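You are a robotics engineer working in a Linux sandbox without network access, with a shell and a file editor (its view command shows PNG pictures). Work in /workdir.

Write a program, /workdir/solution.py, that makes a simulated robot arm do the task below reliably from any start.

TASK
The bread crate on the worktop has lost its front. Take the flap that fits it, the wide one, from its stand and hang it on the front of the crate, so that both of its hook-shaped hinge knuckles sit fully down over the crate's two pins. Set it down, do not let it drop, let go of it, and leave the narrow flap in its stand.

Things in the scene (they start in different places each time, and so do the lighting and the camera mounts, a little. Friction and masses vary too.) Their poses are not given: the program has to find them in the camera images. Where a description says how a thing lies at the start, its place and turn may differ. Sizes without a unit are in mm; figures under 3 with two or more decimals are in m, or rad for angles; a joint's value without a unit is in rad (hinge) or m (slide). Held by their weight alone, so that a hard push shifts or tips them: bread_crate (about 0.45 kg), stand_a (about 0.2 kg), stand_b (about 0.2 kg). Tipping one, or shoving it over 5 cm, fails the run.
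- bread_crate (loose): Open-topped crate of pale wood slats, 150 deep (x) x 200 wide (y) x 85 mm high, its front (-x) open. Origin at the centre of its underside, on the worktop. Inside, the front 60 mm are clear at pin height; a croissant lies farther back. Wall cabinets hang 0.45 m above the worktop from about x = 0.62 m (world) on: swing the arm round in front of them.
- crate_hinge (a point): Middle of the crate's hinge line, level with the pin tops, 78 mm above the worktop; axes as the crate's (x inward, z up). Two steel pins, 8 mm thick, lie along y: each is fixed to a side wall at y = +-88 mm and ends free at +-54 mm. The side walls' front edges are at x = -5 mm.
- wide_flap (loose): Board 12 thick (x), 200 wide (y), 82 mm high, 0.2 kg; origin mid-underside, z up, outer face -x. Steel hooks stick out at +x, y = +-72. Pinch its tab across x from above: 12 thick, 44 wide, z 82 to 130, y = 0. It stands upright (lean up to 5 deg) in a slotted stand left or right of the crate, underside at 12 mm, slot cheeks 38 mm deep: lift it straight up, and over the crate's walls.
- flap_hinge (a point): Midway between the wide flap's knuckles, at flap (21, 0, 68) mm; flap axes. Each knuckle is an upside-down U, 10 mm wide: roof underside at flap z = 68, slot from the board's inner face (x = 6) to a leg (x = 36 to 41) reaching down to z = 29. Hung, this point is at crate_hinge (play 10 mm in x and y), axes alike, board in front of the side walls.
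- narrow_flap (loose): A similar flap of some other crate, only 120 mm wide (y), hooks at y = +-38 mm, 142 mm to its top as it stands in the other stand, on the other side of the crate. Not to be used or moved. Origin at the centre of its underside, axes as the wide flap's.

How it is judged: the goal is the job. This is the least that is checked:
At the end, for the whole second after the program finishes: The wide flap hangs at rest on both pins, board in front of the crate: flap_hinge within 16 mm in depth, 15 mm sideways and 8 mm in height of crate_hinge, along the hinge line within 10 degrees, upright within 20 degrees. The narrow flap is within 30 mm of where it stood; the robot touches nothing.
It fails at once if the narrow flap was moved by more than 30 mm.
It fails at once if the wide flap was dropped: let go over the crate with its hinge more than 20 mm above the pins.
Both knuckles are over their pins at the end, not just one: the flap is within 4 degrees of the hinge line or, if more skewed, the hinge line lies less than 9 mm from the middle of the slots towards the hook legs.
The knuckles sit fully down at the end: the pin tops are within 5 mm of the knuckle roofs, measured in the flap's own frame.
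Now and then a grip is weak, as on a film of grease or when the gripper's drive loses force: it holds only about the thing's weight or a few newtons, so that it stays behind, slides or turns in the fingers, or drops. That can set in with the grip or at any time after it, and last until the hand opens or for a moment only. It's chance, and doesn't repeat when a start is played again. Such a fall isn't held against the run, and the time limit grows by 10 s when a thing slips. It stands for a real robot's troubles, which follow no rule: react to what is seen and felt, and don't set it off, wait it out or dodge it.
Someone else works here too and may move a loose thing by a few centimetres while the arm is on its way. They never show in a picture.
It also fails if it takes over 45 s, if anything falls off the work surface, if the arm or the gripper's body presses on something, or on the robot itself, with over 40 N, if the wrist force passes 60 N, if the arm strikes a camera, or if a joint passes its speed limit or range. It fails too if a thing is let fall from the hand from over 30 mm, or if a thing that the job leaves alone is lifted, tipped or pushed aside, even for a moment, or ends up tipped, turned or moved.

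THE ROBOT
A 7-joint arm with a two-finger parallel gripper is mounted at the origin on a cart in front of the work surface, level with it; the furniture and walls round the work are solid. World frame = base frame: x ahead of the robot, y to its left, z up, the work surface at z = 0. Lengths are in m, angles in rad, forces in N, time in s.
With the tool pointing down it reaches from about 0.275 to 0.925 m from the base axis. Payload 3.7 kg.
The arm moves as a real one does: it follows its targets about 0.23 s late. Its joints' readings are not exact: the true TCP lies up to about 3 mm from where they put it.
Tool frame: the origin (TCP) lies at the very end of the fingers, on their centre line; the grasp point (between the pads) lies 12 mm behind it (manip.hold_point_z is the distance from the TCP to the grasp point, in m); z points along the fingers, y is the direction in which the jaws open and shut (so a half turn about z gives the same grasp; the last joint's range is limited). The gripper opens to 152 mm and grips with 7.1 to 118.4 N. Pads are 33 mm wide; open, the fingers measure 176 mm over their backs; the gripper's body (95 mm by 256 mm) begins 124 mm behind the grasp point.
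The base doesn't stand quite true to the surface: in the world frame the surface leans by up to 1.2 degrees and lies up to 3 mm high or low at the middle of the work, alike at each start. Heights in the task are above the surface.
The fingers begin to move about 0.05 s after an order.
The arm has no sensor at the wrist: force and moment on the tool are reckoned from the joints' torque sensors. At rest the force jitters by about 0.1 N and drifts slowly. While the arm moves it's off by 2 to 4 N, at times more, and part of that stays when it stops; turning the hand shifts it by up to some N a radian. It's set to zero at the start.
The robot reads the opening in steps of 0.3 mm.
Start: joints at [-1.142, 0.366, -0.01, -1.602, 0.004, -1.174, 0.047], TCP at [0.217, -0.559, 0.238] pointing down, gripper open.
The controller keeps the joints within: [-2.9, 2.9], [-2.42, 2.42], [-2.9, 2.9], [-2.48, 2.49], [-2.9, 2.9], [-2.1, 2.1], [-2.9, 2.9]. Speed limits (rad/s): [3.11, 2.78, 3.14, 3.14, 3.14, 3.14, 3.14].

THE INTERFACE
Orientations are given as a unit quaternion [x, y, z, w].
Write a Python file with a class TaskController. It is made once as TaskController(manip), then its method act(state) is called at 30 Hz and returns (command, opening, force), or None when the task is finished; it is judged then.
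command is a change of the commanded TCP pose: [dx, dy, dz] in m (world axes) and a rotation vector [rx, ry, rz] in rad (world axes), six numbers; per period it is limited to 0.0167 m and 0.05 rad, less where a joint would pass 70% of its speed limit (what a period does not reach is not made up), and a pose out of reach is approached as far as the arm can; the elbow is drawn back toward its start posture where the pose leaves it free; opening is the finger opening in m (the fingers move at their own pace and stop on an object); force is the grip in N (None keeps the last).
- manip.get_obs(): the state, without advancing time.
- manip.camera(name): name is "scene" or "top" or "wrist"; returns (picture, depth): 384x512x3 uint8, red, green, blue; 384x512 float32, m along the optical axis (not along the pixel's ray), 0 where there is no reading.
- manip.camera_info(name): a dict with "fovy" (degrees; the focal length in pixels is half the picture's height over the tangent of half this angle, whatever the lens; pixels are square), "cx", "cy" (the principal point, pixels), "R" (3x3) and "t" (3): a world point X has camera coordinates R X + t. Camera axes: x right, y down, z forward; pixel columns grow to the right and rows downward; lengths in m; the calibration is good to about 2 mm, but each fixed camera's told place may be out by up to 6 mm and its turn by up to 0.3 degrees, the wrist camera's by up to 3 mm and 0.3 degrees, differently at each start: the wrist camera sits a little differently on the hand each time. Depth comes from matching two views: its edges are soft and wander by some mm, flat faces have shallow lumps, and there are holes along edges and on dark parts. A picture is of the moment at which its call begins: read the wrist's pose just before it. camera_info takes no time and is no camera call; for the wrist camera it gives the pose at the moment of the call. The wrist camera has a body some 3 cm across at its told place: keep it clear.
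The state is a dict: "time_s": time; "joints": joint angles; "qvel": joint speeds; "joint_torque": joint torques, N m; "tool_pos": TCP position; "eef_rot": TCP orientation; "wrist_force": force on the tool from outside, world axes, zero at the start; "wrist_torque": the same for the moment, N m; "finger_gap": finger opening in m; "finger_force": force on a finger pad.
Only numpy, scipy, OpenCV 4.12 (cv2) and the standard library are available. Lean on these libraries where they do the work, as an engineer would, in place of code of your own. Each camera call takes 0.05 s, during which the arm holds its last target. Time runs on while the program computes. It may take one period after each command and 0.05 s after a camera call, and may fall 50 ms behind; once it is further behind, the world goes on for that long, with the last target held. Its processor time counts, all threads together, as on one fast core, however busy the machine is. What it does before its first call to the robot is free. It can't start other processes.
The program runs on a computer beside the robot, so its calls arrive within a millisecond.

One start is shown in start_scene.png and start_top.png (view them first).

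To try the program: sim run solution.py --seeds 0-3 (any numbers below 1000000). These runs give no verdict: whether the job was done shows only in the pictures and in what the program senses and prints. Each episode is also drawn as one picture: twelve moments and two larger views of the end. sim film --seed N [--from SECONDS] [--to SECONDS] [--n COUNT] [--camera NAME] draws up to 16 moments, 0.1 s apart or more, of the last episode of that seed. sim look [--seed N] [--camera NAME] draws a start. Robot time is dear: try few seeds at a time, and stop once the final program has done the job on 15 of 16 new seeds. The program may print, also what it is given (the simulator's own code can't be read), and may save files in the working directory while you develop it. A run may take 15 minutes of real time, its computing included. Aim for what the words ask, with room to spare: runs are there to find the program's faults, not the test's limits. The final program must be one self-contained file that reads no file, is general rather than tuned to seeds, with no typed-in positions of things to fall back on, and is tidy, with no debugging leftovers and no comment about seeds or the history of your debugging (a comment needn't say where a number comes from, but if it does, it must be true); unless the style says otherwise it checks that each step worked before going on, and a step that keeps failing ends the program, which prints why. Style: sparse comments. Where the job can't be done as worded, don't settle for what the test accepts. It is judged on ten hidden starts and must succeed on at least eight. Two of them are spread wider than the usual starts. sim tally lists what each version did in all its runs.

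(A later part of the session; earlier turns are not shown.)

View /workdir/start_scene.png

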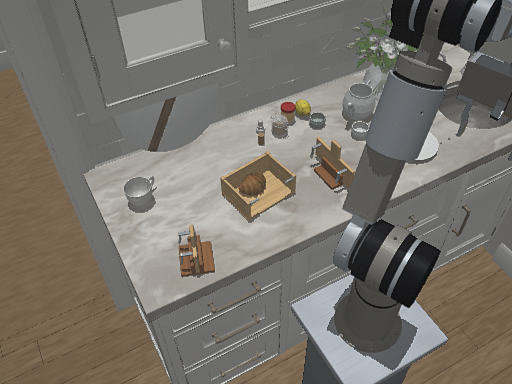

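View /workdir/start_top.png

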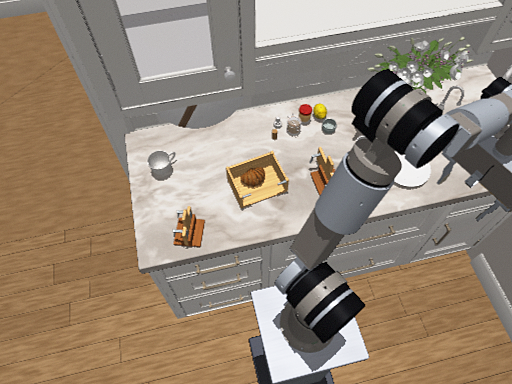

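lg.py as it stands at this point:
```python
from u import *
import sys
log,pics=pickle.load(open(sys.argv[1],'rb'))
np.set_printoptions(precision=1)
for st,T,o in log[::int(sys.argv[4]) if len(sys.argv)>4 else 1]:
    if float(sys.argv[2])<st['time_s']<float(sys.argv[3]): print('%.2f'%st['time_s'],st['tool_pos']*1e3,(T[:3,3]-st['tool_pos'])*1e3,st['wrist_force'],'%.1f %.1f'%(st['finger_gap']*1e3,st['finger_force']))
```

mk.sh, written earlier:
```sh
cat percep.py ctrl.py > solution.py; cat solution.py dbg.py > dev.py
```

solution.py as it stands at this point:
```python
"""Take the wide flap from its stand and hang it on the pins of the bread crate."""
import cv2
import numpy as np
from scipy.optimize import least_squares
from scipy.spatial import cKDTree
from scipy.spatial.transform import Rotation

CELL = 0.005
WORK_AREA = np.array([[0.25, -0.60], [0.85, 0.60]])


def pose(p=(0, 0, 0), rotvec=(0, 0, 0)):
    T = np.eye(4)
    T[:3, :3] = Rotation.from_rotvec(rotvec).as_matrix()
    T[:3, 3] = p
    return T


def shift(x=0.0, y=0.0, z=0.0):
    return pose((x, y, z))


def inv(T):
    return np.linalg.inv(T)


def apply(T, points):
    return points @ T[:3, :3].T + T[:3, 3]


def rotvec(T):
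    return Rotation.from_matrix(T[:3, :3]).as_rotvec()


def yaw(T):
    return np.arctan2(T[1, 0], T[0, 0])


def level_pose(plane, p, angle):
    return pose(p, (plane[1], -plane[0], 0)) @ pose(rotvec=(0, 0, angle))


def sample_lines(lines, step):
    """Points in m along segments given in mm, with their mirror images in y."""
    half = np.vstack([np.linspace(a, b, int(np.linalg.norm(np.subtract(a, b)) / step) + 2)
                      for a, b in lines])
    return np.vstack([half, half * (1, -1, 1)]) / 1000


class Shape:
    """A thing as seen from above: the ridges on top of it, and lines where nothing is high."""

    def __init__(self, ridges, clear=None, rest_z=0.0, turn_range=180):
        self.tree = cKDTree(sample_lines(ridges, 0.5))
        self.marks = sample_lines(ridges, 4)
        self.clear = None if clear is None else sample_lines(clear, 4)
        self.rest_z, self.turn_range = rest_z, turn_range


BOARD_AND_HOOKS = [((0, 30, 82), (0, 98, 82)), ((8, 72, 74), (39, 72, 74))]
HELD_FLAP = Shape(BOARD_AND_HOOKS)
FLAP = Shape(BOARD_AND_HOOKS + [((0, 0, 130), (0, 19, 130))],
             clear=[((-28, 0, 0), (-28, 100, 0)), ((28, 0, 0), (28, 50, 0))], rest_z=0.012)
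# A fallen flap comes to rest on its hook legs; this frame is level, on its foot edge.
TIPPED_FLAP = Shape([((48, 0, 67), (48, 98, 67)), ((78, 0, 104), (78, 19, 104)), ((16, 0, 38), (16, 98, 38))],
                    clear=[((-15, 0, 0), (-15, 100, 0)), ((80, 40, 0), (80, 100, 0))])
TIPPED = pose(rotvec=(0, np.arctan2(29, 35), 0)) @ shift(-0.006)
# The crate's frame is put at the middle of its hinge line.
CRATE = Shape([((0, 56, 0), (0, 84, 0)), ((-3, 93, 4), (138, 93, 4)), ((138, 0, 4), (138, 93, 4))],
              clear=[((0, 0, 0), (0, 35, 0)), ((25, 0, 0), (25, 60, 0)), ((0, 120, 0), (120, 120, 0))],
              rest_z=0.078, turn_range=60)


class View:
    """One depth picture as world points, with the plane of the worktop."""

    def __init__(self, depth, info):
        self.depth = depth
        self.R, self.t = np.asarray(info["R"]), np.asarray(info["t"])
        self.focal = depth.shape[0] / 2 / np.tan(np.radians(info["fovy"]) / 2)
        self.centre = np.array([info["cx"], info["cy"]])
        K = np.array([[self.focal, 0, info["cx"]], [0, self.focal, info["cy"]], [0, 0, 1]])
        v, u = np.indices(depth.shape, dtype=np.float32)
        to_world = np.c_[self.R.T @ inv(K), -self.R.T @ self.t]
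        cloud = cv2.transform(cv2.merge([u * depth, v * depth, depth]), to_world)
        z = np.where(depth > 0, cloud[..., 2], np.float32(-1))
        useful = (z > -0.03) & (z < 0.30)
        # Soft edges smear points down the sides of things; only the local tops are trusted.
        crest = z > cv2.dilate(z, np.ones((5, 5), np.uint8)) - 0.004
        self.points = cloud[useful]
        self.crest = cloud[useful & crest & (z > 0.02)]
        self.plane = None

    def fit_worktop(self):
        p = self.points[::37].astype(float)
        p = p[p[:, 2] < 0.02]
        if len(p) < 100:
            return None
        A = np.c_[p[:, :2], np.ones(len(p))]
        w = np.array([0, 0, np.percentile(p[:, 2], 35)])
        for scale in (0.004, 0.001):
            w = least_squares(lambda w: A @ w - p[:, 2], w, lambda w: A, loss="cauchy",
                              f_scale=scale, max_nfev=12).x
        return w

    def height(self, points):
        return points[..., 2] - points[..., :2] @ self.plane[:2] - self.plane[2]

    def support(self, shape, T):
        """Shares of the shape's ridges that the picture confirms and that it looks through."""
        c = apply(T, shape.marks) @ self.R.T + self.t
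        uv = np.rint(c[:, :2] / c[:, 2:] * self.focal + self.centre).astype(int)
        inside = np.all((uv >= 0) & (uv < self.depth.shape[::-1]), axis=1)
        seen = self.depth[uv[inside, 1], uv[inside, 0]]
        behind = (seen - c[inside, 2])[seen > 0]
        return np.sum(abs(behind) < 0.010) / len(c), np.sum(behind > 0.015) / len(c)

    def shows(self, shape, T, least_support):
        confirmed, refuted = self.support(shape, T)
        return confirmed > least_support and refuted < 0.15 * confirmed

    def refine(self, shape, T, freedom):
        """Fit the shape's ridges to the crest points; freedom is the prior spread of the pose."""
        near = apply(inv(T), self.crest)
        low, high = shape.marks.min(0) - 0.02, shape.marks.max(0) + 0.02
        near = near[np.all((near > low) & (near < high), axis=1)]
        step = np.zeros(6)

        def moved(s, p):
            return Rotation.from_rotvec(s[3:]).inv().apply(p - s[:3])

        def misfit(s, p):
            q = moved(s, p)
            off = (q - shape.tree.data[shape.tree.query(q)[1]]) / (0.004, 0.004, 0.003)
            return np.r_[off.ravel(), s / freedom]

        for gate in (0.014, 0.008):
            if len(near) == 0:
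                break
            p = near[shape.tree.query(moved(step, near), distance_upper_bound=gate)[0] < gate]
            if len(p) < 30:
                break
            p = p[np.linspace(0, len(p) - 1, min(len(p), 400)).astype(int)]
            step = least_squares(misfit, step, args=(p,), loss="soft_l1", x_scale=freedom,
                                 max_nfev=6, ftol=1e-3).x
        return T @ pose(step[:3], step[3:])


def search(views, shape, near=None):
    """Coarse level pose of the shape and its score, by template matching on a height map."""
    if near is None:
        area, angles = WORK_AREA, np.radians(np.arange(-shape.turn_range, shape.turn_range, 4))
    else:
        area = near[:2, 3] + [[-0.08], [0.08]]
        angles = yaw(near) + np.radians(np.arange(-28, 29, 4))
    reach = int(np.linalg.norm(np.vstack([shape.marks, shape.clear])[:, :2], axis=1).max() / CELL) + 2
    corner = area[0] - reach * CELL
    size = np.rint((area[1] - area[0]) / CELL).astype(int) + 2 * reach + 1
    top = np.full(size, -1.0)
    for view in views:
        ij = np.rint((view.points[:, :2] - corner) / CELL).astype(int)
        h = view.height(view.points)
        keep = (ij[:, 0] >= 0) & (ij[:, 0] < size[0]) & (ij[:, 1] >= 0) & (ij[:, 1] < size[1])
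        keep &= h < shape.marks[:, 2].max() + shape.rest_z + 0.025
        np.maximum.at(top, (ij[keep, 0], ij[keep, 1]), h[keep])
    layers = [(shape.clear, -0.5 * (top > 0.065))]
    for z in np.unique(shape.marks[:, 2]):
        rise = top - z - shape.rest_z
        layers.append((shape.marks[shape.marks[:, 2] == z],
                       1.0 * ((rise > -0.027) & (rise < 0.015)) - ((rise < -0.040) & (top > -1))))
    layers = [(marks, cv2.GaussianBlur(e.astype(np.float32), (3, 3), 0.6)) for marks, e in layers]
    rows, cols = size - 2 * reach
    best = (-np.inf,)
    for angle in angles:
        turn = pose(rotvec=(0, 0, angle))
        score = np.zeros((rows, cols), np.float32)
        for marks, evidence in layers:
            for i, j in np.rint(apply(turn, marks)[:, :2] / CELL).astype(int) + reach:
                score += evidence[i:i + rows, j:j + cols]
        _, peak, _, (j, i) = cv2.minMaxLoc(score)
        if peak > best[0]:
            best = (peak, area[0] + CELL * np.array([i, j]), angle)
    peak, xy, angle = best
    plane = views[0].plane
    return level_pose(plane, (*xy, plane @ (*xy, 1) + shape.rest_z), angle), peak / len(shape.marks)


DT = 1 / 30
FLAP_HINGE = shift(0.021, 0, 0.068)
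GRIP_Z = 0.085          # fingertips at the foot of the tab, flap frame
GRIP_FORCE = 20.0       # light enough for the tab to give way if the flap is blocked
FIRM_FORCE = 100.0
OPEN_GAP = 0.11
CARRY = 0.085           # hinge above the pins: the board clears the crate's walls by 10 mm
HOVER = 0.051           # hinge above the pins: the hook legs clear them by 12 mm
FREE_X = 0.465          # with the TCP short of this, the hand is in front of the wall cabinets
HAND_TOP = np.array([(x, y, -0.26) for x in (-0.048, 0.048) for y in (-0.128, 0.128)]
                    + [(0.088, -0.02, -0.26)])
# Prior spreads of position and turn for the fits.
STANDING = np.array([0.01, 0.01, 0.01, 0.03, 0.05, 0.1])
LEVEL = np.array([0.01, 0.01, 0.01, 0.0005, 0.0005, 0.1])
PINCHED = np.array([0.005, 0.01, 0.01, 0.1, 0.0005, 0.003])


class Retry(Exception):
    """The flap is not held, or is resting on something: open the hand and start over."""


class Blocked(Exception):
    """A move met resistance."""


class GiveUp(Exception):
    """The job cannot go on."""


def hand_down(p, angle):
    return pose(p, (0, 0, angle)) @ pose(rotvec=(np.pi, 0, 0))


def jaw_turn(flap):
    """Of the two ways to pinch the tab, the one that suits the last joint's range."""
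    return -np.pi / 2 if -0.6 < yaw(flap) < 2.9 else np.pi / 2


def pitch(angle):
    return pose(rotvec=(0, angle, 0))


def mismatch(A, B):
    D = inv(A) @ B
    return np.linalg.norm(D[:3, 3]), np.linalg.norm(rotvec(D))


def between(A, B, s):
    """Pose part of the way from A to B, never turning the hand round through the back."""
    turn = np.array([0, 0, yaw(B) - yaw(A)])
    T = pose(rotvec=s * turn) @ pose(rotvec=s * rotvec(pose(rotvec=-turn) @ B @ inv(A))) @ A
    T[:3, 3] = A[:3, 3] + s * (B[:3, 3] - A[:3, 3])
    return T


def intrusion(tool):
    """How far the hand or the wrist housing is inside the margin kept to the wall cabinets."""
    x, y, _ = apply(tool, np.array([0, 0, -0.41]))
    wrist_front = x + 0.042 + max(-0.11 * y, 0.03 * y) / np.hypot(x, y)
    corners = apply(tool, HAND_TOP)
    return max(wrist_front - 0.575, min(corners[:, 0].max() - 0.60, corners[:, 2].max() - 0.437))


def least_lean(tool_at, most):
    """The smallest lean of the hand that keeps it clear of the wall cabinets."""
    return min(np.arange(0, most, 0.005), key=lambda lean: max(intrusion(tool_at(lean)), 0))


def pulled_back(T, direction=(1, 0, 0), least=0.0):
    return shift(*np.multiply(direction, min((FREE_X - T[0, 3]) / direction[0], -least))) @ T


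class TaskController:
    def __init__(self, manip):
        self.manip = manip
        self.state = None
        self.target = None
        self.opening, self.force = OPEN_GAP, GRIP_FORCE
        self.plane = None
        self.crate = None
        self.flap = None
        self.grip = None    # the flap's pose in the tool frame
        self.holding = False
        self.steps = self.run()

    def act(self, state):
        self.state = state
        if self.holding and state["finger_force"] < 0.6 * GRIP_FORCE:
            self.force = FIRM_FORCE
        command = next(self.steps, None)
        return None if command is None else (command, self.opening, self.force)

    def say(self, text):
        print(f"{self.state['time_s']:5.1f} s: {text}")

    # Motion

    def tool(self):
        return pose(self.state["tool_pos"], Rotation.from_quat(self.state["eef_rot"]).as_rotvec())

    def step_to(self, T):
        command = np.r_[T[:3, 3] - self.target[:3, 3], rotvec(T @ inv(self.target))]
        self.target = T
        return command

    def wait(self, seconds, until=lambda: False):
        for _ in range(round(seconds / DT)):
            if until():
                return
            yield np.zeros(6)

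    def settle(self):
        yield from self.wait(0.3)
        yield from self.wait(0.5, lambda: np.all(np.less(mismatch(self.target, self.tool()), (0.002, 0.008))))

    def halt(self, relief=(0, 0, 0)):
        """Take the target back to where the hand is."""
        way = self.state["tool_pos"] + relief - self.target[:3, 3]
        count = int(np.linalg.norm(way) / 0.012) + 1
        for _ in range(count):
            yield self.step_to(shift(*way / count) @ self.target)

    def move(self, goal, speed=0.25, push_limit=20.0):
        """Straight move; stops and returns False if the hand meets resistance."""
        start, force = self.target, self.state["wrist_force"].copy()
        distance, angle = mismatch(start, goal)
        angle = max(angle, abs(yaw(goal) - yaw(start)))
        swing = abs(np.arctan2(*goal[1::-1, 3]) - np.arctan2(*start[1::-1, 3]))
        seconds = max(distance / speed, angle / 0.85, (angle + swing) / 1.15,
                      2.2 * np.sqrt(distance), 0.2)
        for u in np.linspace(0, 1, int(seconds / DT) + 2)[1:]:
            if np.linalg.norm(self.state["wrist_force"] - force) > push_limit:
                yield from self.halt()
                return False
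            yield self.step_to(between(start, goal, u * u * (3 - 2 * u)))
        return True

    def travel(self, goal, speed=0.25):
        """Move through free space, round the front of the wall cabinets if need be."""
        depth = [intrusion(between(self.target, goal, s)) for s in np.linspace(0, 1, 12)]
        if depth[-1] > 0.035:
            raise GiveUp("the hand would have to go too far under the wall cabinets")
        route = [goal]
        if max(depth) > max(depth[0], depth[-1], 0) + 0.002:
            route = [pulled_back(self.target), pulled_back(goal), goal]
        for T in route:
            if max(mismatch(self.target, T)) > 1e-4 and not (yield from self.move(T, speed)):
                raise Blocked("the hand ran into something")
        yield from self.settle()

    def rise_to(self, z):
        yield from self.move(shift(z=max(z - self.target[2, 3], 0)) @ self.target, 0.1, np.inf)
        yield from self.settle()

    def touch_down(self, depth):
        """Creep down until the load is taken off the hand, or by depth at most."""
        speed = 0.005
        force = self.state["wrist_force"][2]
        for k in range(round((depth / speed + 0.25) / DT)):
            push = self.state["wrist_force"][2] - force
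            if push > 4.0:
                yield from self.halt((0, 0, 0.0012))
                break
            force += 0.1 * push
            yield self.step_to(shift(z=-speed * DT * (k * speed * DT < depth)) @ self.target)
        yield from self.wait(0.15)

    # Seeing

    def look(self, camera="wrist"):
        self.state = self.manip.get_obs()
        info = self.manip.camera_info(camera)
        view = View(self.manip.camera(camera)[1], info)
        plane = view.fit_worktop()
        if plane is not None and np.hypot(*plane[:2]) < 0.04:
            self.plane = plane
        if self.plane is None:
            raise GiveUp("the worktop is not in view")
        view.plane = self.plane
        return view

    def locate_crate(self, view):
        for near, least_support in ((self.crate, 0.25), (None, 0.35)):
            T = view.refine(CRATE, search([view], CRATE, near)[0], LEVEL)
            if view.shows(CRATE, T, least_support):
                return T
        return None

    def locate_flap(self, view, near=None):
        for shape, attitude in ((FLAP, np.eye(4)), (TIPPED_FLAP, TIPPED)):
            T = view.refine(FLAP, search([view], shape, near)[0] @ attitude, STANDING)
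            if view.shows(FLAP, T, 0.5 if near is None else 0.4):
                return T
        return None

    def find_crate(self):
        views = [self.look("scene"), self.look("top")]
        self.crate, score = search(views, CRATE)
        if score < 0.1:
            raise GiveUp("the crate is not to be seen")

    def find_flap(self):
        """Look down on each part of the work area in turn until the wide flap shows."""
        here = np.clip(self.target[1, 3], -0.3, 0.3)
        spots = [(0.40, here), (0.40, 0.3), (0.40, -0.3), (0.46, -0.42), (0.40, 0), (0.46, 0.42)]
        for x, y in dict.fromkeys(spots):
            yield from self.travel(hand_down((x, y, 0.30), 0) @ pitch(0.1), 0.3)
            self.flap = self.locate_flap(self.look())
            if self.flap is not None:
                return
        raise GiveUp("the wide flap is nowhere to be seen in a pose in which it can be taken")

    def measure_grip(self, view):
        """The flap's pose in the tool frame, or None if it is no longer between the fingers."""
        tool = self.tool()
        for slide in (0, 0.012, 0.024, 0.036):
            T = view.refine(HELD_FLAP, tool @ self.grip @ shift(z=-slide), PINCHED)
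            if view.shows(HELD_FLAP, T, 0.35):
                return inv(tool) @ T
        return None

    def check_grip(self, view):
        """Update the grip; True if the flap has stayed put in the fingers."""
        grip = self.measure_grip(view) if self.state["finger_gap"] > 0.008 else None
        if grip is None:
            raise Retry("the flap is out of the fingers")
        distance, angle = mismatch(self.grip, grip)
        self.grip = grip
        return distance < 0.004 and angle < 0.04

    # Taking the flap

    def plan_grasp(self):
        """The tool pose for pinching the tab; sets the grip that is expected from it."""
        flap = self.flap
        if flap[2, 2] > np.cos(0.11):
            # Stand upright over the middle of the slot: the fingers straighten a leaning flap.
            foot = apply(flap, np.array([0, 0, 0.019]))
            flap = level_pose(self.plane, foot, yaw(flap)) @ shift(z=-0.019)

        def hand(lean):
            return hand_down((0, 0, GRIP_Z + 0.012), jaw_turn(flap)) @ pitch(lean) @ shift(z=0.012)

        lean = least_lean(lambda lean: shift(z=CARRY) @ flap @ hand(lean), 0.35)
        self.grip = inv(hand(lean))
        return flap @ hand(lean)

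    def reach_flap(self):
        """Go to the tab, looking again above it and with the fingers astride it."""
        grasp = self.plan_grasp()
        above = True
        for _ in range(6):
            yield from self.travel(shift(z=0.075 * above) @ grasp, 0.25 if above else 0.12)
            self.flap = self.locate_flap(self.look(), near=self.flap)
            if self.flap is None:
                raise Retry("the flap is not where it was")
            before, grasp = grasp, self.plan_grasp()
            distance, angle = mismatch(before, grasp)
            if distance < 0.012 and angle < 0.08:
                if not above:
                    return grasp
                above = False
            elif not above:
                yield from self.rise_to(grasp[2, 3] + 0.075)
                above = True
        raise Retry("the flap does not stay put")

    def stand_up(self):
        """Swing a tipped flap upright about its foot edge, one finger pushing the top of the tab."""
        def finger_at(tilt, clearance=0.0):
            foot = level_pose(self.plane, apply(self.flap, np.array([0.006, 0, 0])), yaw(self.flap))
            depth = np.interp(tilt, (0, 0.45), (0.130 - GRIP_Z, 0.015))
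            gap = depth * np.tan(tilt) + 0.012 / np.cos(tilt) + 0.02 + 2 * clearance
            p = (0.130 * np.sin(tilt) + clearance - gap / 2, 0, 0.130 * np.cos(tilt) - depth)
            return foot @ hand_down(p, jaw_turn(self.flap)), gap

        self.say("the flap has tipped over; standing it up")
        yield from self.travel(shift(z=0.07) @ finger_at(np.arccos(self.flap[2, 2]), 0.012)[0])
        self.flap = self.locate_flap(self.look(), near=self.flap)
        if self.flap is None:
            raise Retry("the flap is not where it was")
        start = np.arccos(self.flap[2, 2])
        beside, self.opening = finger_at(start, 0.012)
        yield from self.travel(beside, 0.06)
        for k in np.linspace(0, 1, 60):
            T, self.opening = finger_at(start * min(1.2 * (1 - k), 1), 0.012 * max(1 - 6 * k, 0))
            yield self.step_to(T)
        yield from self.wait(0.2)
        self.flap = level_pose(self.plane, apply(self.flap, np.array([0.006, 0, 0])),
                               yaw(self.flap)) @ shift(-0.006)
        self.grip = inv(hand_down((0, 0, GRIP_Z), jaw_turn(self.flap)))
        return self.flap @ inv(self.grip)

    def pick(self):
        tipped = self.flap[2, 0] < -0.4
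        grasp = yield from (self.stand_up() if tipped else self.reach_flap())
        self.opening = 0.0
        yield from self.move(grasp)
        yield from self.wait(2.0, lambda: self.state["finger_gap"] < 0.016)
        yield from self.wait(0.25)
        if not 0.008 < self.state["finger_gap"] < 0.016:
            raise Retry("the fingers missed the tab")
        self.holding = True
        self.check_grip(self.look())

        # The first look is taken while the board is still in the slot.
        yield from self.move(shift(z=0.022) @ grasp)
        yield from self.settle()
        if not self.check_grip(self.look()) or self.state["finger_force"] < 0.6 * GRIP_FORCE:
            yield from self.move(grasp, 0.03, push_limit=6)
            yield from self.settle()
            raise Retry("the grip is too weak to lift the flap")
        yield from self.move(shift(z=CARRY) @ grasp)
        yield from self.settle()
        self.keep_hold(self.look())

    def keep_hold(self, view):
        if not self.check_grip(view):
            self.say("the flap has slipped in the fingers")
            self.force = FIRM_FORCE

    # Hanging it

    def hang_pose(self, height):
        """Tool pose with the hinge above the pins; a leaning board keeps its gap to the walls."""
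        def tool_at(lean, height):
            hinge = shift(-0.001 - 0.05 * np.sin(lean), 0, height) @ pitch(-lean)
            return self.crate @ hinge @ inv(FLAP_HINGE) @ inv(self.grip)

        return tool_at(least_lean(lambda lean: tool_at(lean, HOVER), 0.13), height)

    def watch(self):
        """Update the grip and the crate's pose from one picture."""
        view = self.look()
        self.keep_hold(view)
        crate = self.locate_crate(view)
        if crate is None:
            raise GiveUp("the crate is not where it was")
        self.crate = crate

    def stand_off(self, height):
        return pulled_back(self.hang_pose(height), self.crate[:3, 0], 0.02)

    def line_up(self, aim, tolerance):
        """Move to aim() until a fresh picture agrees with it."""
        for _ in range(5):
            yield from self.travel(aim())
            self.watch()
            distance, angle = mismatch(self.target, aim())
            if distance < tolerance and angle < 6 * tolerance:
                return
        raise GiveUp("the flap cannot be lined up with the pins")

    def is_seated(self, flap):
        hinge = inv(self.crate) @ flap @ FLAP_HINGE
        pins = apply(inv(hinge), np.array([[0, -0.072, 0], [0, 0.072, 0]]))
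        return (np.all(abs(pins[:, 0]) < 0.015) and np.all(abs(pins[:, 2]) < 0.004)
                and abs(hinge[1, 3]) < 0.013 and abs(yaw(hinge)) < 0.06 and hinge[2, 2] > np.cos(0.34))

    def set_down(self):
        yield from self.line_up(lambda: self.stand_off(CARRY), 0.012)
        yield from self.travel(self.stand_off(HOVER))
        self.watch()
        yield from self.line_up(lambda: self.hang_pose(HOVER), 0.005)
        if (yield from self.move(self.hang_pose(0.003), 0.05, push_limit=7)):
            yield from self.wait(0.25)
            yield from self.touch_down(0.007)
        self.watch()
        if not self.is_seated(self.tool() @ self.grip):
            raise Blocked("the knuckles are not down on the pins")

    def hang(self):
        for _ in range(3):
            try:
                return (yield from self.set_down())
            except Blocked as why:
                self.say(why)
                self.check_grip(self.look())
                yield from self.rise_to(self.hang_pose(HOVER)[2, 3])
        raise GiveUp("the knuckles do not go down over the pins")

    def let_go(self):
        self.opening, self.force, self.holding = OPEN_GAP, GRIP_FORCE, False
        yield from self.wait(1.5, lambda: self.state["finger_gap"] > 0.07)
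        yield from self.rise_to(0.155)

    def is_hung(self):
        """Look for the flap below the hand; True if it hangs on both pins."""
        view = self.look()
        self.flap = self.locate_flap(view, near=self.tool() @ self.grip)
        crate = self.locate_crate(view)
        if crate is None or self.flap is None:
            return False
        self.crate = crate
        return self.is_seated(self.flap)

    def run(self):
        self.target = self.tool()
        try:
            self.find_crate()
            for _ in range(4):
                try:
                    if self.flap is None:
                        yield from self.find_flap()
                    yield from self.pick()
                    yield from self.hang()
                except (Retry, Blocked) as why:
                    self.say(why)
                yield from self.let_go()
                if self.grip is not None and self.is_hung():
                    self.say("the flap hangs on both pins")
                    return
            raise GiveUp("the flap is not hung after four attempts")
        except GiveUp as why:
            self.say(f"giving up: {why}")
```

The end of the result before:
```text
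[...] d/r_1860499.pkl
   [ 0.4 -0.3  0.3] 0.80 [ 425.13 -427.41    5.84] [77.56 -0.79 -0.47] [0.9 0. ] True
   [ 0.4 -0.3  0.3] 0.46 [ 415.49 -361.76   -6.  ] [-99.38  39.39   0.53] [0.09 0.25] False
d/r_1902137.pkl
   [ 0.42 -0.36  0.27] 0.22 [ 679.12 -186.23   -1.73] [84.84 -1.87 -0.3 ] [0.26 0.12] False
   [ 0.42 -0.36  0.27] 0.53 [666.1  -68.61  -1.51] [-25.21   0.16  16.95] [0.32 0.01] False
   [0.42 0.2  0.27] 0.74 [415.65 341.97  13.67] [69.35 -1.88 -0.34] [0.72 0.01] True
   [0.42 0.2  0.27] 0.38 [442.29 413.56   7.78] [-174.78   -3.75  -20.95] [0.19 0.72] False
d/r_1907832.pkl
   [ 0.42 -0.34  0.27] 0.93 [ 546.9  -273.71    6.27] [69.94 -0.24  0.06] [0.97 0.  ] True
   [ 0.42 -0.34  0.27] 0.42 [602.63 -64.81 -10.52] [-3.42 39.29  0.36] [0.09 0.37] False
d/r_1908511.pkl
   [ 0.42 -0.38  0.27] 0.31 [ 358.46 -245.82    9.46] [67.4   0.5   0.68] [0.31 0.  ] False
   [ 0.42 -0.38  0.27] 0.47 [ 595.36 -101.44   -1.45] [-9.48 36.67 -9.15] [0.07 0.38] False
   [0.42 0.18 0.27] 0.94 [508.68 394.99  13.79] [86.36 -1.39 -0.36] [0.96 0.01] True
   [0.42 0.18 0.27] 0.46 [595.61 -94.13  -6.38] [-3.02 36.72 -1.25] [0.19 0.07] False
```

```bash
cd /workdir; cat > f.sh <<'E'
(cat dev.py; echo "T_ON,N_ON,GAP=$1"; cat inj.py) > exp.py; sim run exp.py --seeds $2 | grep -v "crate \["
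E
sh f.sh 3.0,999,0.0135 31; sh f.sh 2.9,999,0.0135 22; sh f.sh 5.0,999,0.0135 35
```

```text
seed 31: ran (34.09 s, 0.31 s of it while the program computed)
  peaks (forces smoothed over 0.04 s; joint_speed as a share of its limit): {'wrist_N': 24.98, 'joint_speed': 0.49}
  printed:
    d/r_1803731.pkl
      1.9 s: flap [ 507.45 -227.55   11.38] h=10.7 ypr=[91.47 -0.21 -0.24] sup=[0.94 0.06]
      3.5 s: flap [ 506.84 -224.75   11.61] h=10.8 ypr=[91.37  0.26 -0.25] sup=[0.68 0.  ]
      4.6 s: flap [ 506.73 -223.62   11.19] h=10.7 ypr=[91.43 -0.2  -0.4 ] sup=[0.56 0.01]
      5.5 s: grip [-1.98  3.37  0.62] [ 2.58  0.   -0.1 ] sup=[0.5 0. ] gap=12.0 ff=20.0
      6.1 s: grip [-1.79  3.37  0.84] [ 2.71  0.   -0.18] sup=[0.5 0. ] gap=12.0 ff=20.0
      7.0 s: grip [-1.54  3.31  0.66] [ 2.61  0.   -0.24] sup=[0.5 0. ] gap=12.0 ff=20.0
      9.4 s: grip none
      9.4 s: the flap is out of the fingers
     10.4 s: flap [406.08 -88.89   4.64] h=2.7 ypr=[ 3.63 34.9   0.13] sup=[0.88 0.01]
     10.4 s: SEAT False [-25.24 -45.21 -30.03] [-1.8  34.86  5.21] intr=-0.012
     10.4 s: the flap has tipped over; standing it up
     11.4 s: flap [406.13 -90.63   4.29] h=2.6 ypr=[ 3.81 35.1   0.02] sup=[0.82 0.  ]
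     17.6 s: the fingers missed the tab
     18.9 s: flap [ 322.47 -101.91    4.01] h=2.8 ypr=[ 4.   34.82  0.56] sup=[0.78 0.04]
     18.9 s: SEAT False [-108.26  -58.38  -30.  ] [-1.37 34.76  4.94] intr=-0.063
     18.9 s: the flap has tipped over; standing it up
     19.8 s: flap [ 322.36 -100.14    3.32] h=2.1 ypr=[ 3.78 34.4   0.22] sup=[0.82 0.  ]
     24.1 s: grip [ -5.59   4.07 -29.62] [ 0.66  0.   -0.67] sup=[0.48 0.  ] gap=13.2 ff=19.7
     25.2 s: grip [ -6.84   6.03 -29.79] [ 0.96  0.   -0.77] sup=[0.5 0. ] gap=12.6 ff=20.2
     26.4 s: grip [ -5.08   7.9  -29.59] [ 1.71  0.   -0.75] sup=[0.5 0. ] gap=12.3 ff=19.5
     27.7 s: grip [ -5.11   7.99 -29.79] [ 1.69  0.01 -0.82] sup=[0.5 0. ] gap=12.3 ff=19.5
     28.7 s: grip [ -4.86   7.89 -29.98] [ 1.52  0.02 -0.83] sup=[0.5 0. ] gap=12.3 ff=19.5
     29.3 s: grip [ -4.77   7.98 -29.85] [ 1.58  0.02 -0.82] sup=[0.48 0.  ] gap=12.3 ff=19.5
     31.6 s: grip [ -2.6    9.18 -29.73] [ 2.    0.02 -0.84] sup=[0.5 0. ] gap=12.0 ff=19.9
     31.6 s: SEAT True [ 1.1  -0.52  0.78] [0.25 0.01 0.12] intr=-0.049
     32.6 s: flap [480.43 -42.6    3.95] h=2.0 ypr=[ -1.76 -16.94   0.11] sup=[0.71 0.  ]
     32.6 s: SEAT True [-7.47 -2.05 -3.57] [ -0.25 -17.    -0.4 ] intr=-0.021
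     32.6 s: the flap hangs on both pins
seed 31 drawn, picture: /workdir/pics/film_36_31.png
1 run
seed 22: ran (28.17 s, 1.68 s of it while the program computed)
  peaks (forces smoothed over 0.04 s; joint_speed as a share of its limit): {'wrist_N': 3.01, 'joint_speed': 0.39}
  printed:
    d/r_1736444.pkl
      1.9 s: flap none
      4.8 s: flap [455.96 338.17  14.87] h=10.6 ypr=[89.13 -0.31 -0.55] sup=[0.99 0.01]
      6.4 s: flap [455.47 339.3   14.31] h=10.9 ypr=[88.77  0.01 -0.61] sup=[0.84 0.  ]
      7.5 s: flap [455.38 338.92  13.74] h=10.7 ypr=[89.31  0.5  -0.79] sup=[0.56 0.01]
      8.4 s: grip [-0.04 -0.36  0.74] [-0.04 -0.    0.03] sup=[0.5 0. ] gap=12.0 ff=20.0
      9.1 s: grip [-0.03 -0.08  1.01] [ 0.14 -0.    0.04] sup=[0.48 0.  ] gap=12.0 ff=20.0
     10.0 s: grip [ 0.21 -0.62  0.73] [-0.17 -0.    0.01] sup=[0.5 0. ] gap=12.0 ff=20.0
     12.5 s: grip none
     12.5 s: the flap is out of the fingers
     13.4 s: flap none
     15.7 s: flap none
     17.9 s: flap none
     20.6 s: flap none
     22.0 s: flap none
     24.1 s: flap none
     26.6 s: flap none
     26.6 s: giving up: the wide flap is nowhere to be seen in a pose in which it can be taken
seed 22 drawn, picture: /workdir/pics/film_37_22.png
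1 run
seed 35: ran (16.44 s, 0.39 s of it while the program computed)
  peaks (forces smoothed over 0.04 s; joint_speed as a share of its limit): {'wrist_N': 4.84, 'joint_speed': 0.36}
  printed:
    d/r_1776958.pkl
      1.9 s: flap none
      4.7 s: flap [473.39 186.3   11.14] h=10.6 ypr=[95.19 -0.33 -0.38] sup=[0.88 0.01]
      6.7 s: flap [472.81 183.62  11.48] h=11.2 ypr=[94.76  0.25 -0.35] sup=[0.88 0.01]
      7.8 s: flap [472.19 184.49  11.16] h=11.1 ypr=[94.83 -0.2  -0.49] sup=[0.57 0.01]
      8.7 s: grip [ 0.58 -2.18  0.48] [-0.37 -0.   -0.06] sup=[0.5 0. ] gap=12.0 ff=20.0
      9.4 s: grip [ 0.64 -1.99  0.57] [-0.23 -0.   -0.16] sup=[0.5 0. ] gap=12.0 ff=20.0
     10.3 s: grip [ 0.76 -1.69  0.83] [-0.   -0.   -0.23] sup=[0.5 0. ] gap=12.0 ff=20.0
     12.5 s: grip [ 0.99 -2.07  0.57] [-0.25 -0.   -0.29] sup=[0.5 0. ] gap=12.0 ff=20.0
     13.1 s: grip [ 0.75 -2.11  0.59] [-0.28 -0.   -0.35] sup=[0.5 0. ] gap=12.0 ff=20.0
     14.0 s: grip none
     14.0 s: the flap is out of the fingers
     15.0 s: flap [455.68 -69.52   1.05] h=2.7 ypr=[  9.66 -18.19   0.22] sup=[0.87 0.  ]
     15.0 s: SEAT True [-7.04  0.15 -3.11] [ -0.12 -17.86  -0.44] intr=-0.049
     15.0 s: the flap hangs on both pins
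seed 35 drawn, picture: /workdir/pics/film_38_35.png
1 run
```

```bash
cd /workdir; sim film --seed 31 --from 12 --to 17 --n 16 --camera wrist; python3 lg.py d/r_1803731.pkl 12.5 16.2 3
```

View /workdir/pics/film_37_22.png

```text
picture: /workdir/pics/part_1_31.png
12.60 [463.2 -87.6 102. ] [-0.1  0.2 -9.9] [-0.1  0.6 -1.2] 69.1 0.0
12.70 [463.1 -87.7  97.4] [ 0.1  0.3 -5.2] [ 0.1 -1.2 -1.5] 69.1 0.0
12.80 [463.1 -87.7  94.8] [ 0.1  0.4 -2.6] [-1.2 -0.7 -0.6] 69.1 0.0
12.90 [463.3 -87.7  93.8] [-0.1  0.4 -1.6] [ 0.1 -1.1 -0.2] 69.1 0.0
13.00 [463.4 -87.7  93.4] [-0.2  0.3 -1.2] [ 0.1 -1.1  0.3] 69.1 0.0
13.10 [463.5 -87.5  93.2] [-0.3  0.1 -1.1] [-0.5 -0.9  0.7] 65.0 0.0
13.20 [463.8 -87.4  93.1] [-0.6  0.1 -0.9] [ 0.6 -0.7  1.6] 58.0 0.5
13.30 [463.9 -87.3  93. ] [-2.  -0.1  0.2] [ 0.8 -0.8  1. ] 50.7 0.4
13.40 [464.  -87.2  93. ] [-5.6 -0.5  2.9] [ 0.7 -0.7  1.5] 45.7 0.4
13.50 [462.3 -87.1  92.3] [-7.6 -0.9  6.1] [ 1.2 -1.5  1.1] 44.0 0.4
13.60 [459.6 -86.8  91.6] [-8.6 -1.4  9.2] [ 1.4 -1.6  0.3] 42.8 0.3
13.70 [457.1 -86.6  93.8] [-9.9 -1.8  9.1] [ 0.2 -0.1 -1.3] 41.6 0.2
13.80 [453.7 -86.6  97.6] [-11.   -2.2   4.7] [-0.   0.1  0.2] 40.7 0.1
13.90 [450.5 -86.4 100.8] [-12.3  -2.7   1. ] [ 0.4 -0.4 -2.2] 40.7 0.2
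14.00 [446.3 -86.5 102.2] [-12.6  -2.9  -1.3] [ 1.5 -0.8 -1.9] 40.7 0.5
14.10 [440.4 -87.4 102.3] [-11.1  -2.3  -2.4] [ 1.5 -0.3  0.1] 40.7 0.5
14.20 [434.3 -88.1 101.8] [-9.5 -1.8 -2.9] [0.3 1.  1.6] 40.4 0.3
14.30 [430.6 -89.3 100.9] [-10.1  -1.   -3.4] [1.2 1.5 0.7] 39.8 0.4
14.40 [426.7 -89.9 100. ] [-10.6  -0.6  -3.9] [1.4 1.4 0.1] 39.3 0.4
14.50 [422.6 -90.4  98.8] [-10.8  -0.4  -4.5] [-0.8  0.3 -1. ] 38.4 0.4
14.60 [418.4 -90.8  97.4] [-10.8  -0.2  -4.9] [ 2.1  1.9 -1.1] 37.5 0.4
14.70 [414.1 -91.3  95.9] [-10.8  -0.1  -5.4] [ 1.8  1.3 -0.6] 36.3 0.4
14.80 [409.9 -91.7  94.1] [-10.7   0.1  -5.9] [ 0.5  0.1 -0.2] 35.2 0.2
14.90 [405.9 -92.2  92.3] [-10.7   0.3  -6.4] [ 2.4 -2.4 -1.3] 33.7 0.4
15.00 [401.7 -92.6  90.2] [-6.5  0.8 -4.3] [ 0.8 -1.2 -3.1] 32.5 0.4
15.10 [398.1 -93.   88.4] [-2.9  1.2 -2.5] [ 1.4 -1.7 -2.1] 31.9 0.4
15.20 [396.4 -93.2  87.4] [ 2.7  1.6 -1.5] [ 2.4 -1.7 -0.7] 31.1 0.5
15.30 [396.  -93.3  87.1] [ 8.6  2.1 -1.3] [ 1.  -0.6  1.6] 24.3 17.2
15.40 [396.  -93.2  87.1] [ 9.1  2.  -1.3] [ 0.2 -2.7  1.7] 24.3 17.3
15.50 [397.6 -93.1  87.7] [ 7.5  1.9 -1.8] [-1.7 -0.3  2.9] 24.3 5.4
15.60 [401.  -93.6  88.2] [ 4.1  2.4 -2.4] [-2.1 -0.2  2.8] 24.6 4.9
15.70 [403.6 -94.1  87.8] [ 1.5  2.9 -2. ] [-1.8 -1.1  2.4] 24.9 4.9
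15.80 [404.8 -93.4  87.2] [ 0.4  2.2 -1.3] [-1.3 -1.9  1.6] 25.5 4.8
15.90 [404.9 -92.6  86.8] [ 0.2  1.5 -0.9] [-1.2 -3.   1.5] 26.1 4.8
16.00 [405.  -92.2  86.6] [ 0.1  1.  -0.8] [-0.3 -2.5  1.7] 26.1 4.8
16.10 [405.2 -92.   86.6] [-0.   0.8 -0.7] [-0.  -3.   1.6] 26.1 4.8
```

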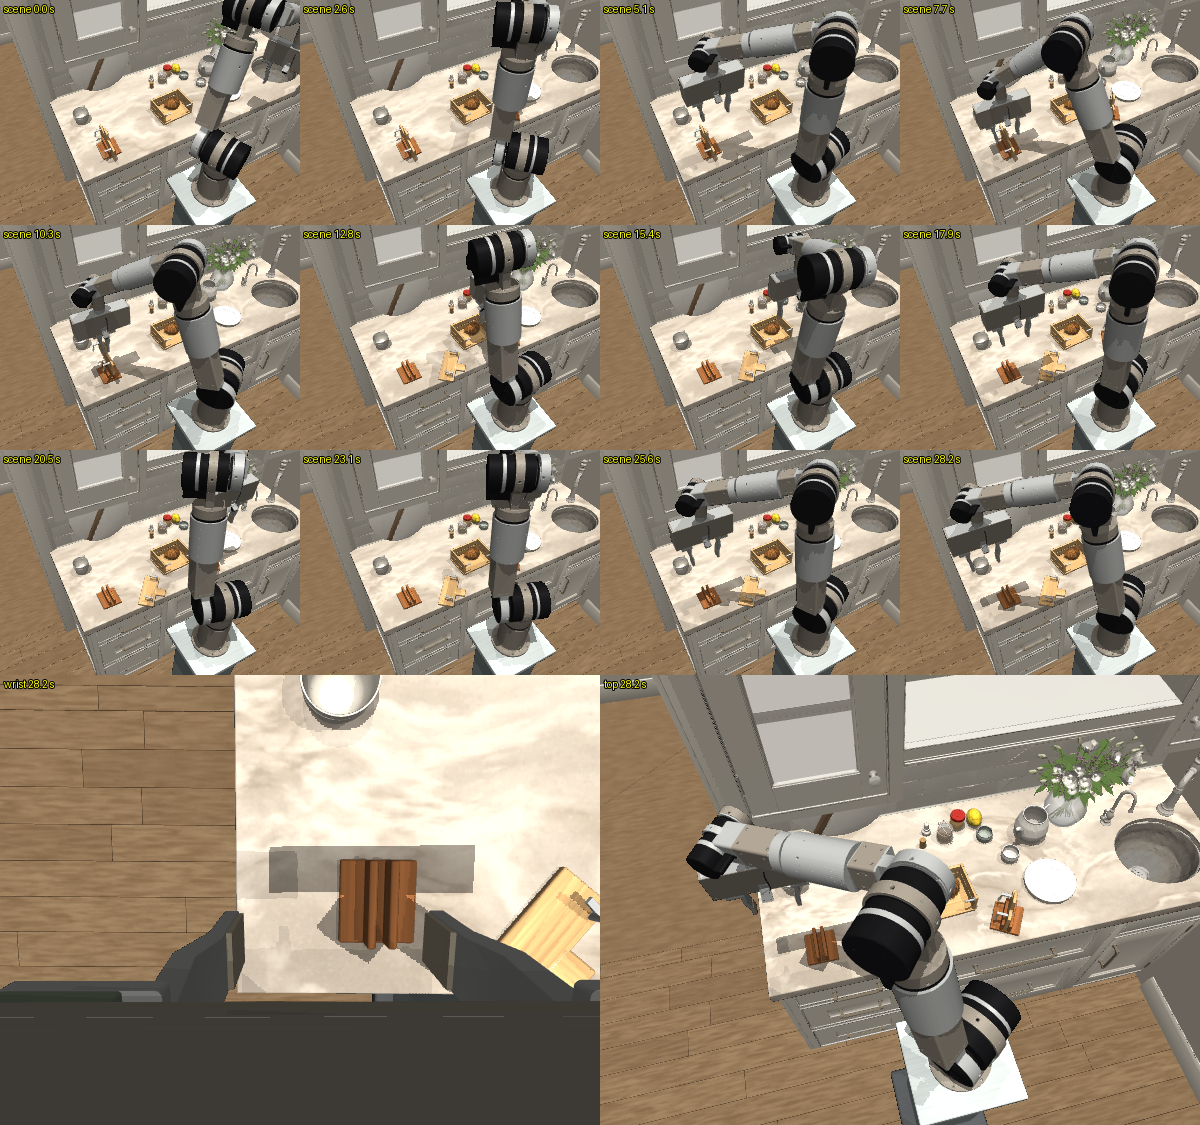

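```bash
cd /workdir; python3 - <<'E'
def rep(a,b):
    global s
    assert a in s,a
    s=s.replace(a,b)
def sec(a,b,new):
    global s
    i=s.index(a);j=s.index(b,i) if b else len(s)
    s=s[:i]+new+s[j:]
s=open('ctrl.py').read()
sec("    def stand_up","        self.holding = True",'''    def pinch(self):
        self.opening = 0.0
        yield from self.wait(2.0, lambda: self.state["finger_force"] > 0.5 * LIGHT_FORCE)
        yield from self.wait(0.3)

    def stand_up(self):
        """Pinch a tipped flap lightly and lift, so that it swings upright; then stand it down."""
        def over(point):
            level = level_pose(self.plane, apply(self.flap, np.array(point)), yaw(self.flap))
            return level @ hand_down((0, 0, 0), jaw_turn(self.flap))

        self.say("the flap has tipped over; standing it up")
        yield from self.travel(shift(z=0.07) @ over((0, 0, 0.11)))
        view = self.look()
        self.flap = self.locate_flap(view, near=self.flap)
        if self.flap is None:
            raise Retry("the flap is not where it was")
        astride = shift(z=-0.012) @ over((0, 0, 0.11))
        below = apply(inv(astride), view.crest)
        beyond_tab = (view.crest - astride[:3, 3]) @ over_x(self.flap)
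        below = below[(abs(below[:, 0]) < 0.022) & (beyond_tab > 0.028) & (beyond_tab < 0.052)]
        astride = astride @ shift(z=below[:, 2].min(initial=0.004) - 0.004)
        self.opening, self.force = 0.06, LIGHT_FORCE
        yield from self.travel(astride, 0.06)
        yield from self.pinch()
        grasp = shift(z=GRIP_Z) @ over((0.006, 0, 0))
        self.grip = inv(hand_down((0, 0, GRIP_Z), jaw_turn(self.flap)))
        yield from self.travel(shift(z=0.03) @ between(grasp, astride, 0.3), 0.04)
        yield from self.travel(shift(z=GRIP_Z - view.height(self.target[:3, 3])) @ self.target, 0.03)
        self.force = GRIP_FORCE
        return self.target

    def pick(self):
        tipped = self.flap[2, 0] < -0.4
        grasp = yield from (self.stand_up() if tipped else self.reach_flap())
        yield from self.move(grasp)
        yield from self.pinch()
        if not 0.008 < self.state["finger_gap"] < 0.016:
            raise Retry("the fingers missed the tab")
''')
rep('''        below = apply(inv(astride), view.crest)
        beyond_tab = (view.crest - astride[:3, 3]) @ over_x(self.flap)
        below = below[(abs(below[:, 0]) < 0.022) & (beyond_tab > 0.028) & (beyond_tab < 0.052)]
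        astride = astride @ shift(z=below[:, 2].min(initial=0.004) - 0.004)
''','''        # The finger beyond the tab has to stay above whatever lies there.
        x, y, z = apply(inv(level_pose(self.plane, astride[:3, 3], yaw(self.flap))), view.crest).T
        under_finger = (x > 0.028) & (x < 0.052) & (abs(y) < 0.022) & (z < 0.02)
        astride = shift(z=z[under_finger].max(initial=-0.004) + 0.004) @ astride
''')
rep("GRIP_FORCE = 20.0","LIGHT_FORCE = 7.1\nGRIP_FORCE = 20.0")
open('ctrl.py','w').write(s)
E
sh mk.sh; sh f.sh 3.0,999,0.0135 31; sh f.sh 3.5,999,0.0135 32;  sh f.sh 2.7,999,0.0135 36
```

```text
seed 31: ran (29.36 s, 0.23 s of it while the program computed)
  peaks (forces smoothed over 0.04 s; joint_speed as a share of its limit): {'wrist_N': 29.67, 'joint_speed': 0.49}
  printed:
    d/r_1803731.pkl
      1.9 s: flap [ 507.45 -227.55   11.38] h=10.7 ypr=[91.47 -0.21 -0.24] sup=[0.94 0.06]
      3.4 s: flap [ 507.18 -224.08   11.53] h=10.8 ypr=[91.53 -0.13 -0.17] sup=[0.69 0.  ]
      4.6 s: flap [ 506.65 -222.91   11.16] h=10.6 ypr=[91.25 -0.47 -0.3 ] sup=[0.57 0.  ]
      5.7 s: grip [-1.99  3.75  0.87] [ 2.83  0.   -0.05] sup=[0.48 0.  ] gap=12.0 ff=20.0
      6.4 s: grip [-2.16  3.34  0.67] [ 2.56  0.   -0.09] sup=[0.5 0. ] gap=12.0 ff=20.0
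      7.3 s: grip [-2.14  3.2   0.45] [ 2.42  0.   -0.16] sup=[0.5 0. ] gap=12.0 ff=20.0
      9.7 s: grip none
      9.7 s: the flap is out of the fingers
     10.6 s: flap [425.56 -57.24   4.17] h=2.2 ypr=[-28.04  24.54   0.4 ] sup=[0.96 0.01]
     10.6 s: SEAT False [-22.33 -35.97 -21.1 ] [  6.16  23.88 -27.77] intr=-0.012
     10.6 s: the flap has tipped over; standing it up
     12.2 s: flap [427.91 -52.41   3.56] h=1.7 ypr=[-28.59  24.29   0.18] sup=[0.75 0.09]
     18.1 s: grip [-2.5  -2.29 -3.18] [ 0.12  0.   -0.09] sup=[0.5 0. ] gap=12.0 ff=20.0
     19.2 s: grip [-2.24 -2.1  -2.99] [ 0.26  0.   -0.15] sup=[0.48 0.  ] gap=12.0 ff=20.0
     20.3 s: grip [-2.24 -2.25 -3.17] [ 0.09  0.   -0.24] sup=[0.5 0. ] gap=12.0 ff=20.0
     21.3 s: grip [-1.91 -2.54 -3.39] [-0.04  0.   -0.27] sup=[0.48 0.  ] gap=12.0 ff=20.0
     22.4 s: grip [-1.94 -2.28 -3.19] [ 0.1   0.   -0.34] sup=[0.5 0. ] gap=12.0 ff=20.0
     23.2 s: grip [-1.68 -1.88 -2.99] [ 0.4   0.   -0.43] sup=[0.5 0. ] gap=12.0 ff=20.0
     24.2 s: grip [-1.82 -2.48 -3.35] [ 0.06  0.   -0.47] sup=[0.5 0. ] gap=12.0 ff=20.0
     26.7 s: grip [-1.69 -2.11 -2.96] [ 0.25  0.   -0.5 ] sup=[0.5 0. ] gap=12.0 ff=20.0
     26.7 s: SEAT True [-0.61 -1.89  0.52] [ 0.06 -0.04  0.06] intr=-0.056
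     27.9 s: flap [483.03 -27.92   4.28] h=2.2 ypr=[ -5.71 -17.26   0.2 ] sup=[0.82 0.01]
     27.9 s: SEAT True [-7.4  -4.31 -3.43] [ -0.02 -17.33   0.55] intr=-0.023
     27.9 s: the flap hangs on both pins
seed 31 drawn, picture: /workdir/pics/film_39_31.png
1 run
seed 32: ran (26.44 s, 0.36 s of it while the program computed)
  peaks (forces smoothed over 0.04 s; joint_speed as a share of its limit): {'wrist_N': 19.25, 'joint_speed': 0.37}
  printed:
    d/r_1902137.pkl
      1.9 s: flap none
      4.7 s: flap [416.36 341.78  13.77] h=11.2 ypr=[70.26 -1.88 -0.08] sup=[0.88 0.01]
      6.4 s: flap [415.19 340.79  14.32] h=11.7 ypr=[69.8  -0.55 -0.34] sup=[0.88 0.  ]
      7.7 s: flap [414.54 339.93  14.48] h=11.7 ypr=[70.19 -0.17 -0.26] sup=[0.59 0.  ]
      8.8 s: grip [ 0.8   0.68 -0.53] [ 0.04  0.   -0.06] sup=[0.5 0. ] gap=12.0 ff=20.0
      9.5 s: grip [ 0.79  1.05 -0.45] [ 0.2   0.   -0.13] sup=[0.5 0. ] gap=12.0 ff=20.0
     10.4 s: grip [ 1.21  0.75 -0.6 ] [-0.03  0.   -0.23] sup=[0.5 0. ] gap=12.0 ff=20.0
     12.8 s: grip none
     12.8 s: the flap is out of the fingers
     13.7 s: flap [451.79  -4.75  -0.14] h=-0.4 ypr=[ 2.38 -1.55  0.38] sup=[0.51 0.  ]
     13.7 s: SEAT False [-79.33  71.5   -8.8 ] [ 0.2  -1.23  7.24] intr=-0.008
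     14.7 s: flap [450.39  -5.61   0.02] h=-0.4 ypr=[2.3  0.38 0.2 ] sup=[0.87 0.  ]
     15.9 s: flap [451.21  -4.81   0.29] h=-0.1 ypr=[ 2.29 -0.72  0.39] sup=[0.59 0.  ]
     17.0 s: grip [ 0.9  -0.31 -0.34] [ 0.01 -0.   -0.12] sup=[0.5 0. ] gap=12.0 ff=20.0
     17.7 s: grip [ 1.17 -0.46 -0.41] [-0.12 -0.   -0.23] sup=[0.5 0. ] gap=12.0 ff=20.0
     18.7 s: grip [ 1.12 -0.25 -0.26] [ 0.01 -0.   -0.31] sup=[0.5 0. ] gap=12.0 ff=20.0
     19.6 s: grip [ 1.18 -0.18 -0.2 ] [ 0.06 -0.   -0.37] sup=[0.5 0. ] gap=12.0 ff=20.0
     20.5 s: grip [ 1.52 -0.45 -0.39] [-0.08 -0.   -0.46] sup=[0.48 0.  ] gap=12.0 ff=20.0
     21.4 s: grip [ 1.69 -0.22 -0.21] [ 0.09 -0.   -0.52] sup=[0.5 0. ] gap=12.0 ff=20.0
     23.7 s: grip [ 1.43 -0.23 -0.17] [ 0.21 -0.   -0.61] sup=[0.5 0. ] gap=12.0 ff=20.0
     23.7 s: SEAT True [-1.08 -1.52  0.45] [ 0.02 -0.27  0.18] intr=0.000
     25.0 s: flap [536.12 -84.06   2.96] h=2.7 ypr=[ -5.12 -17.45   0.36] sup=[0.87 0.  ]
     25.0 s: SEAT True [-8.64 -2.84 -3.44] [ -0.03 -17.18  -0.38] intr=0.000
     25.0 s: the flap hangs on both pins
seed 32 drawn, picture: /workdir/pics/film_40_32.png
1 run
seed 36: ran (33.34 s, 0.44 s of it while the program computed)
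  peaks (forces smoothed over 0.04 s; joint_speed as a share of its limit): {'wrist_N': 31.97, 'joint_speed': 0.59}
  printed:
    d/r_1791840.pkl
      1.9 s: flap [ 523.8  -346.24    6.97] h=11.1 ypr=[107.23   0.3   -0.54] sup=[1. 0.]
      3.6 s: flap [ 523.32 -344.1     7.11] h=11.4 ypr=[107.08  -0.32  -0.54] sup=[0.68 0.  ]
      4.8 s: flap [ 522.56 -342.9     7.22] h=11.4 ypr=[106.52  -0.91  -0.44] sup=[0.6 0. ]
      6.0 s: grip [-0.62 13.42  1.48] [ 8.29  0.01 -0.07] sup=[0.5 0. ] gap=12.0 ff=20.0
      6.6 s: grip [-0.36 13.08  1.29] [ 8.16  0.01 -0.12] sup=[0.5 0. ] gap=12.0 ff=20.0
      7.5 s: grip [-0.39 13.23  1.49] [ 8.29  0.01 -0.16] sup=[0.5 0. ] gap=12.0 ff=20.0
     10.5 s: grip none
     10.5 s: the flap is out of the fingers
     11.5 s: flap none
     13.9 s: flap [ 469.25 -263.5     0.4 ] h=3.6 ypr=[82.25 35.06 -0.23] sup=[0.84 0.04]
     13.9 s: the flap has tipped over; standing it up
     16.0 s: flap [ 465.65 -261.74   -0.98] h=2.7 ypr=[81.66 34.09 -0.63] sup=[0.84 0.  ]
     22.1 s: grip [-0.35  1.15 -5.14] [ 0.65 -0.   -0.04] sup=[0.5 0. ] gap=12.0 ff=20.0
     23.1 s: grip [-0.36  1.05 -5.38] [ 0.52  0.   -0.1 ] sup=[0.5 0. ] gap=12.0 ff=20.0
     24.2 s: grip [-0.11  1.07 -5.6 ] [ 0.4   0.   -0.16] sup=[0.48 0.  ] gap=12.0 ff=20.0
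     26.7 s: grip [-0.15  1.14 -5.38] [ 0.53  0.   -0.2 ] sup=[0.5 0. ] gap=12.0 ff=20.0
     27.5 s: grip [-0.17  0.87 -5.5 ] [ 0.31  0.   -0.26] sup=[0.48 0.  ] gap=12.0 ff=20.0
     28.2 s: grip [-0.17  0.91 -5.48] [ 0.4   0.   -0.32] sup=[0.5 0. ] gap=12.0 ff=20.0
     30.6 s: grip [-0.02  1.02 -5.27] [ 0.46  0.   -0.34] sup=[0.5 0. ] gap=12.0 ff=20.0
     30.6 s: SEAT True [-0.29 -0.66  0.19] [ 0.08 -0.    0.46] intr=-0.042
     31.9 s: flap [487.7  -88.61   0.47] h=2.7 ypr=[ -2.97 -17.61   0.01] sup=[0.78 0.01]
     31.9 s: SEAT True [-7.86 -1.19 -3.27] [ -0.17 -17.4   -0.8 ] intr=-0.022
     31.9 s: the flap hangs on both pins
seed 36 drawn, picture: /workdir/pics/film_41_36.png
1 run
```

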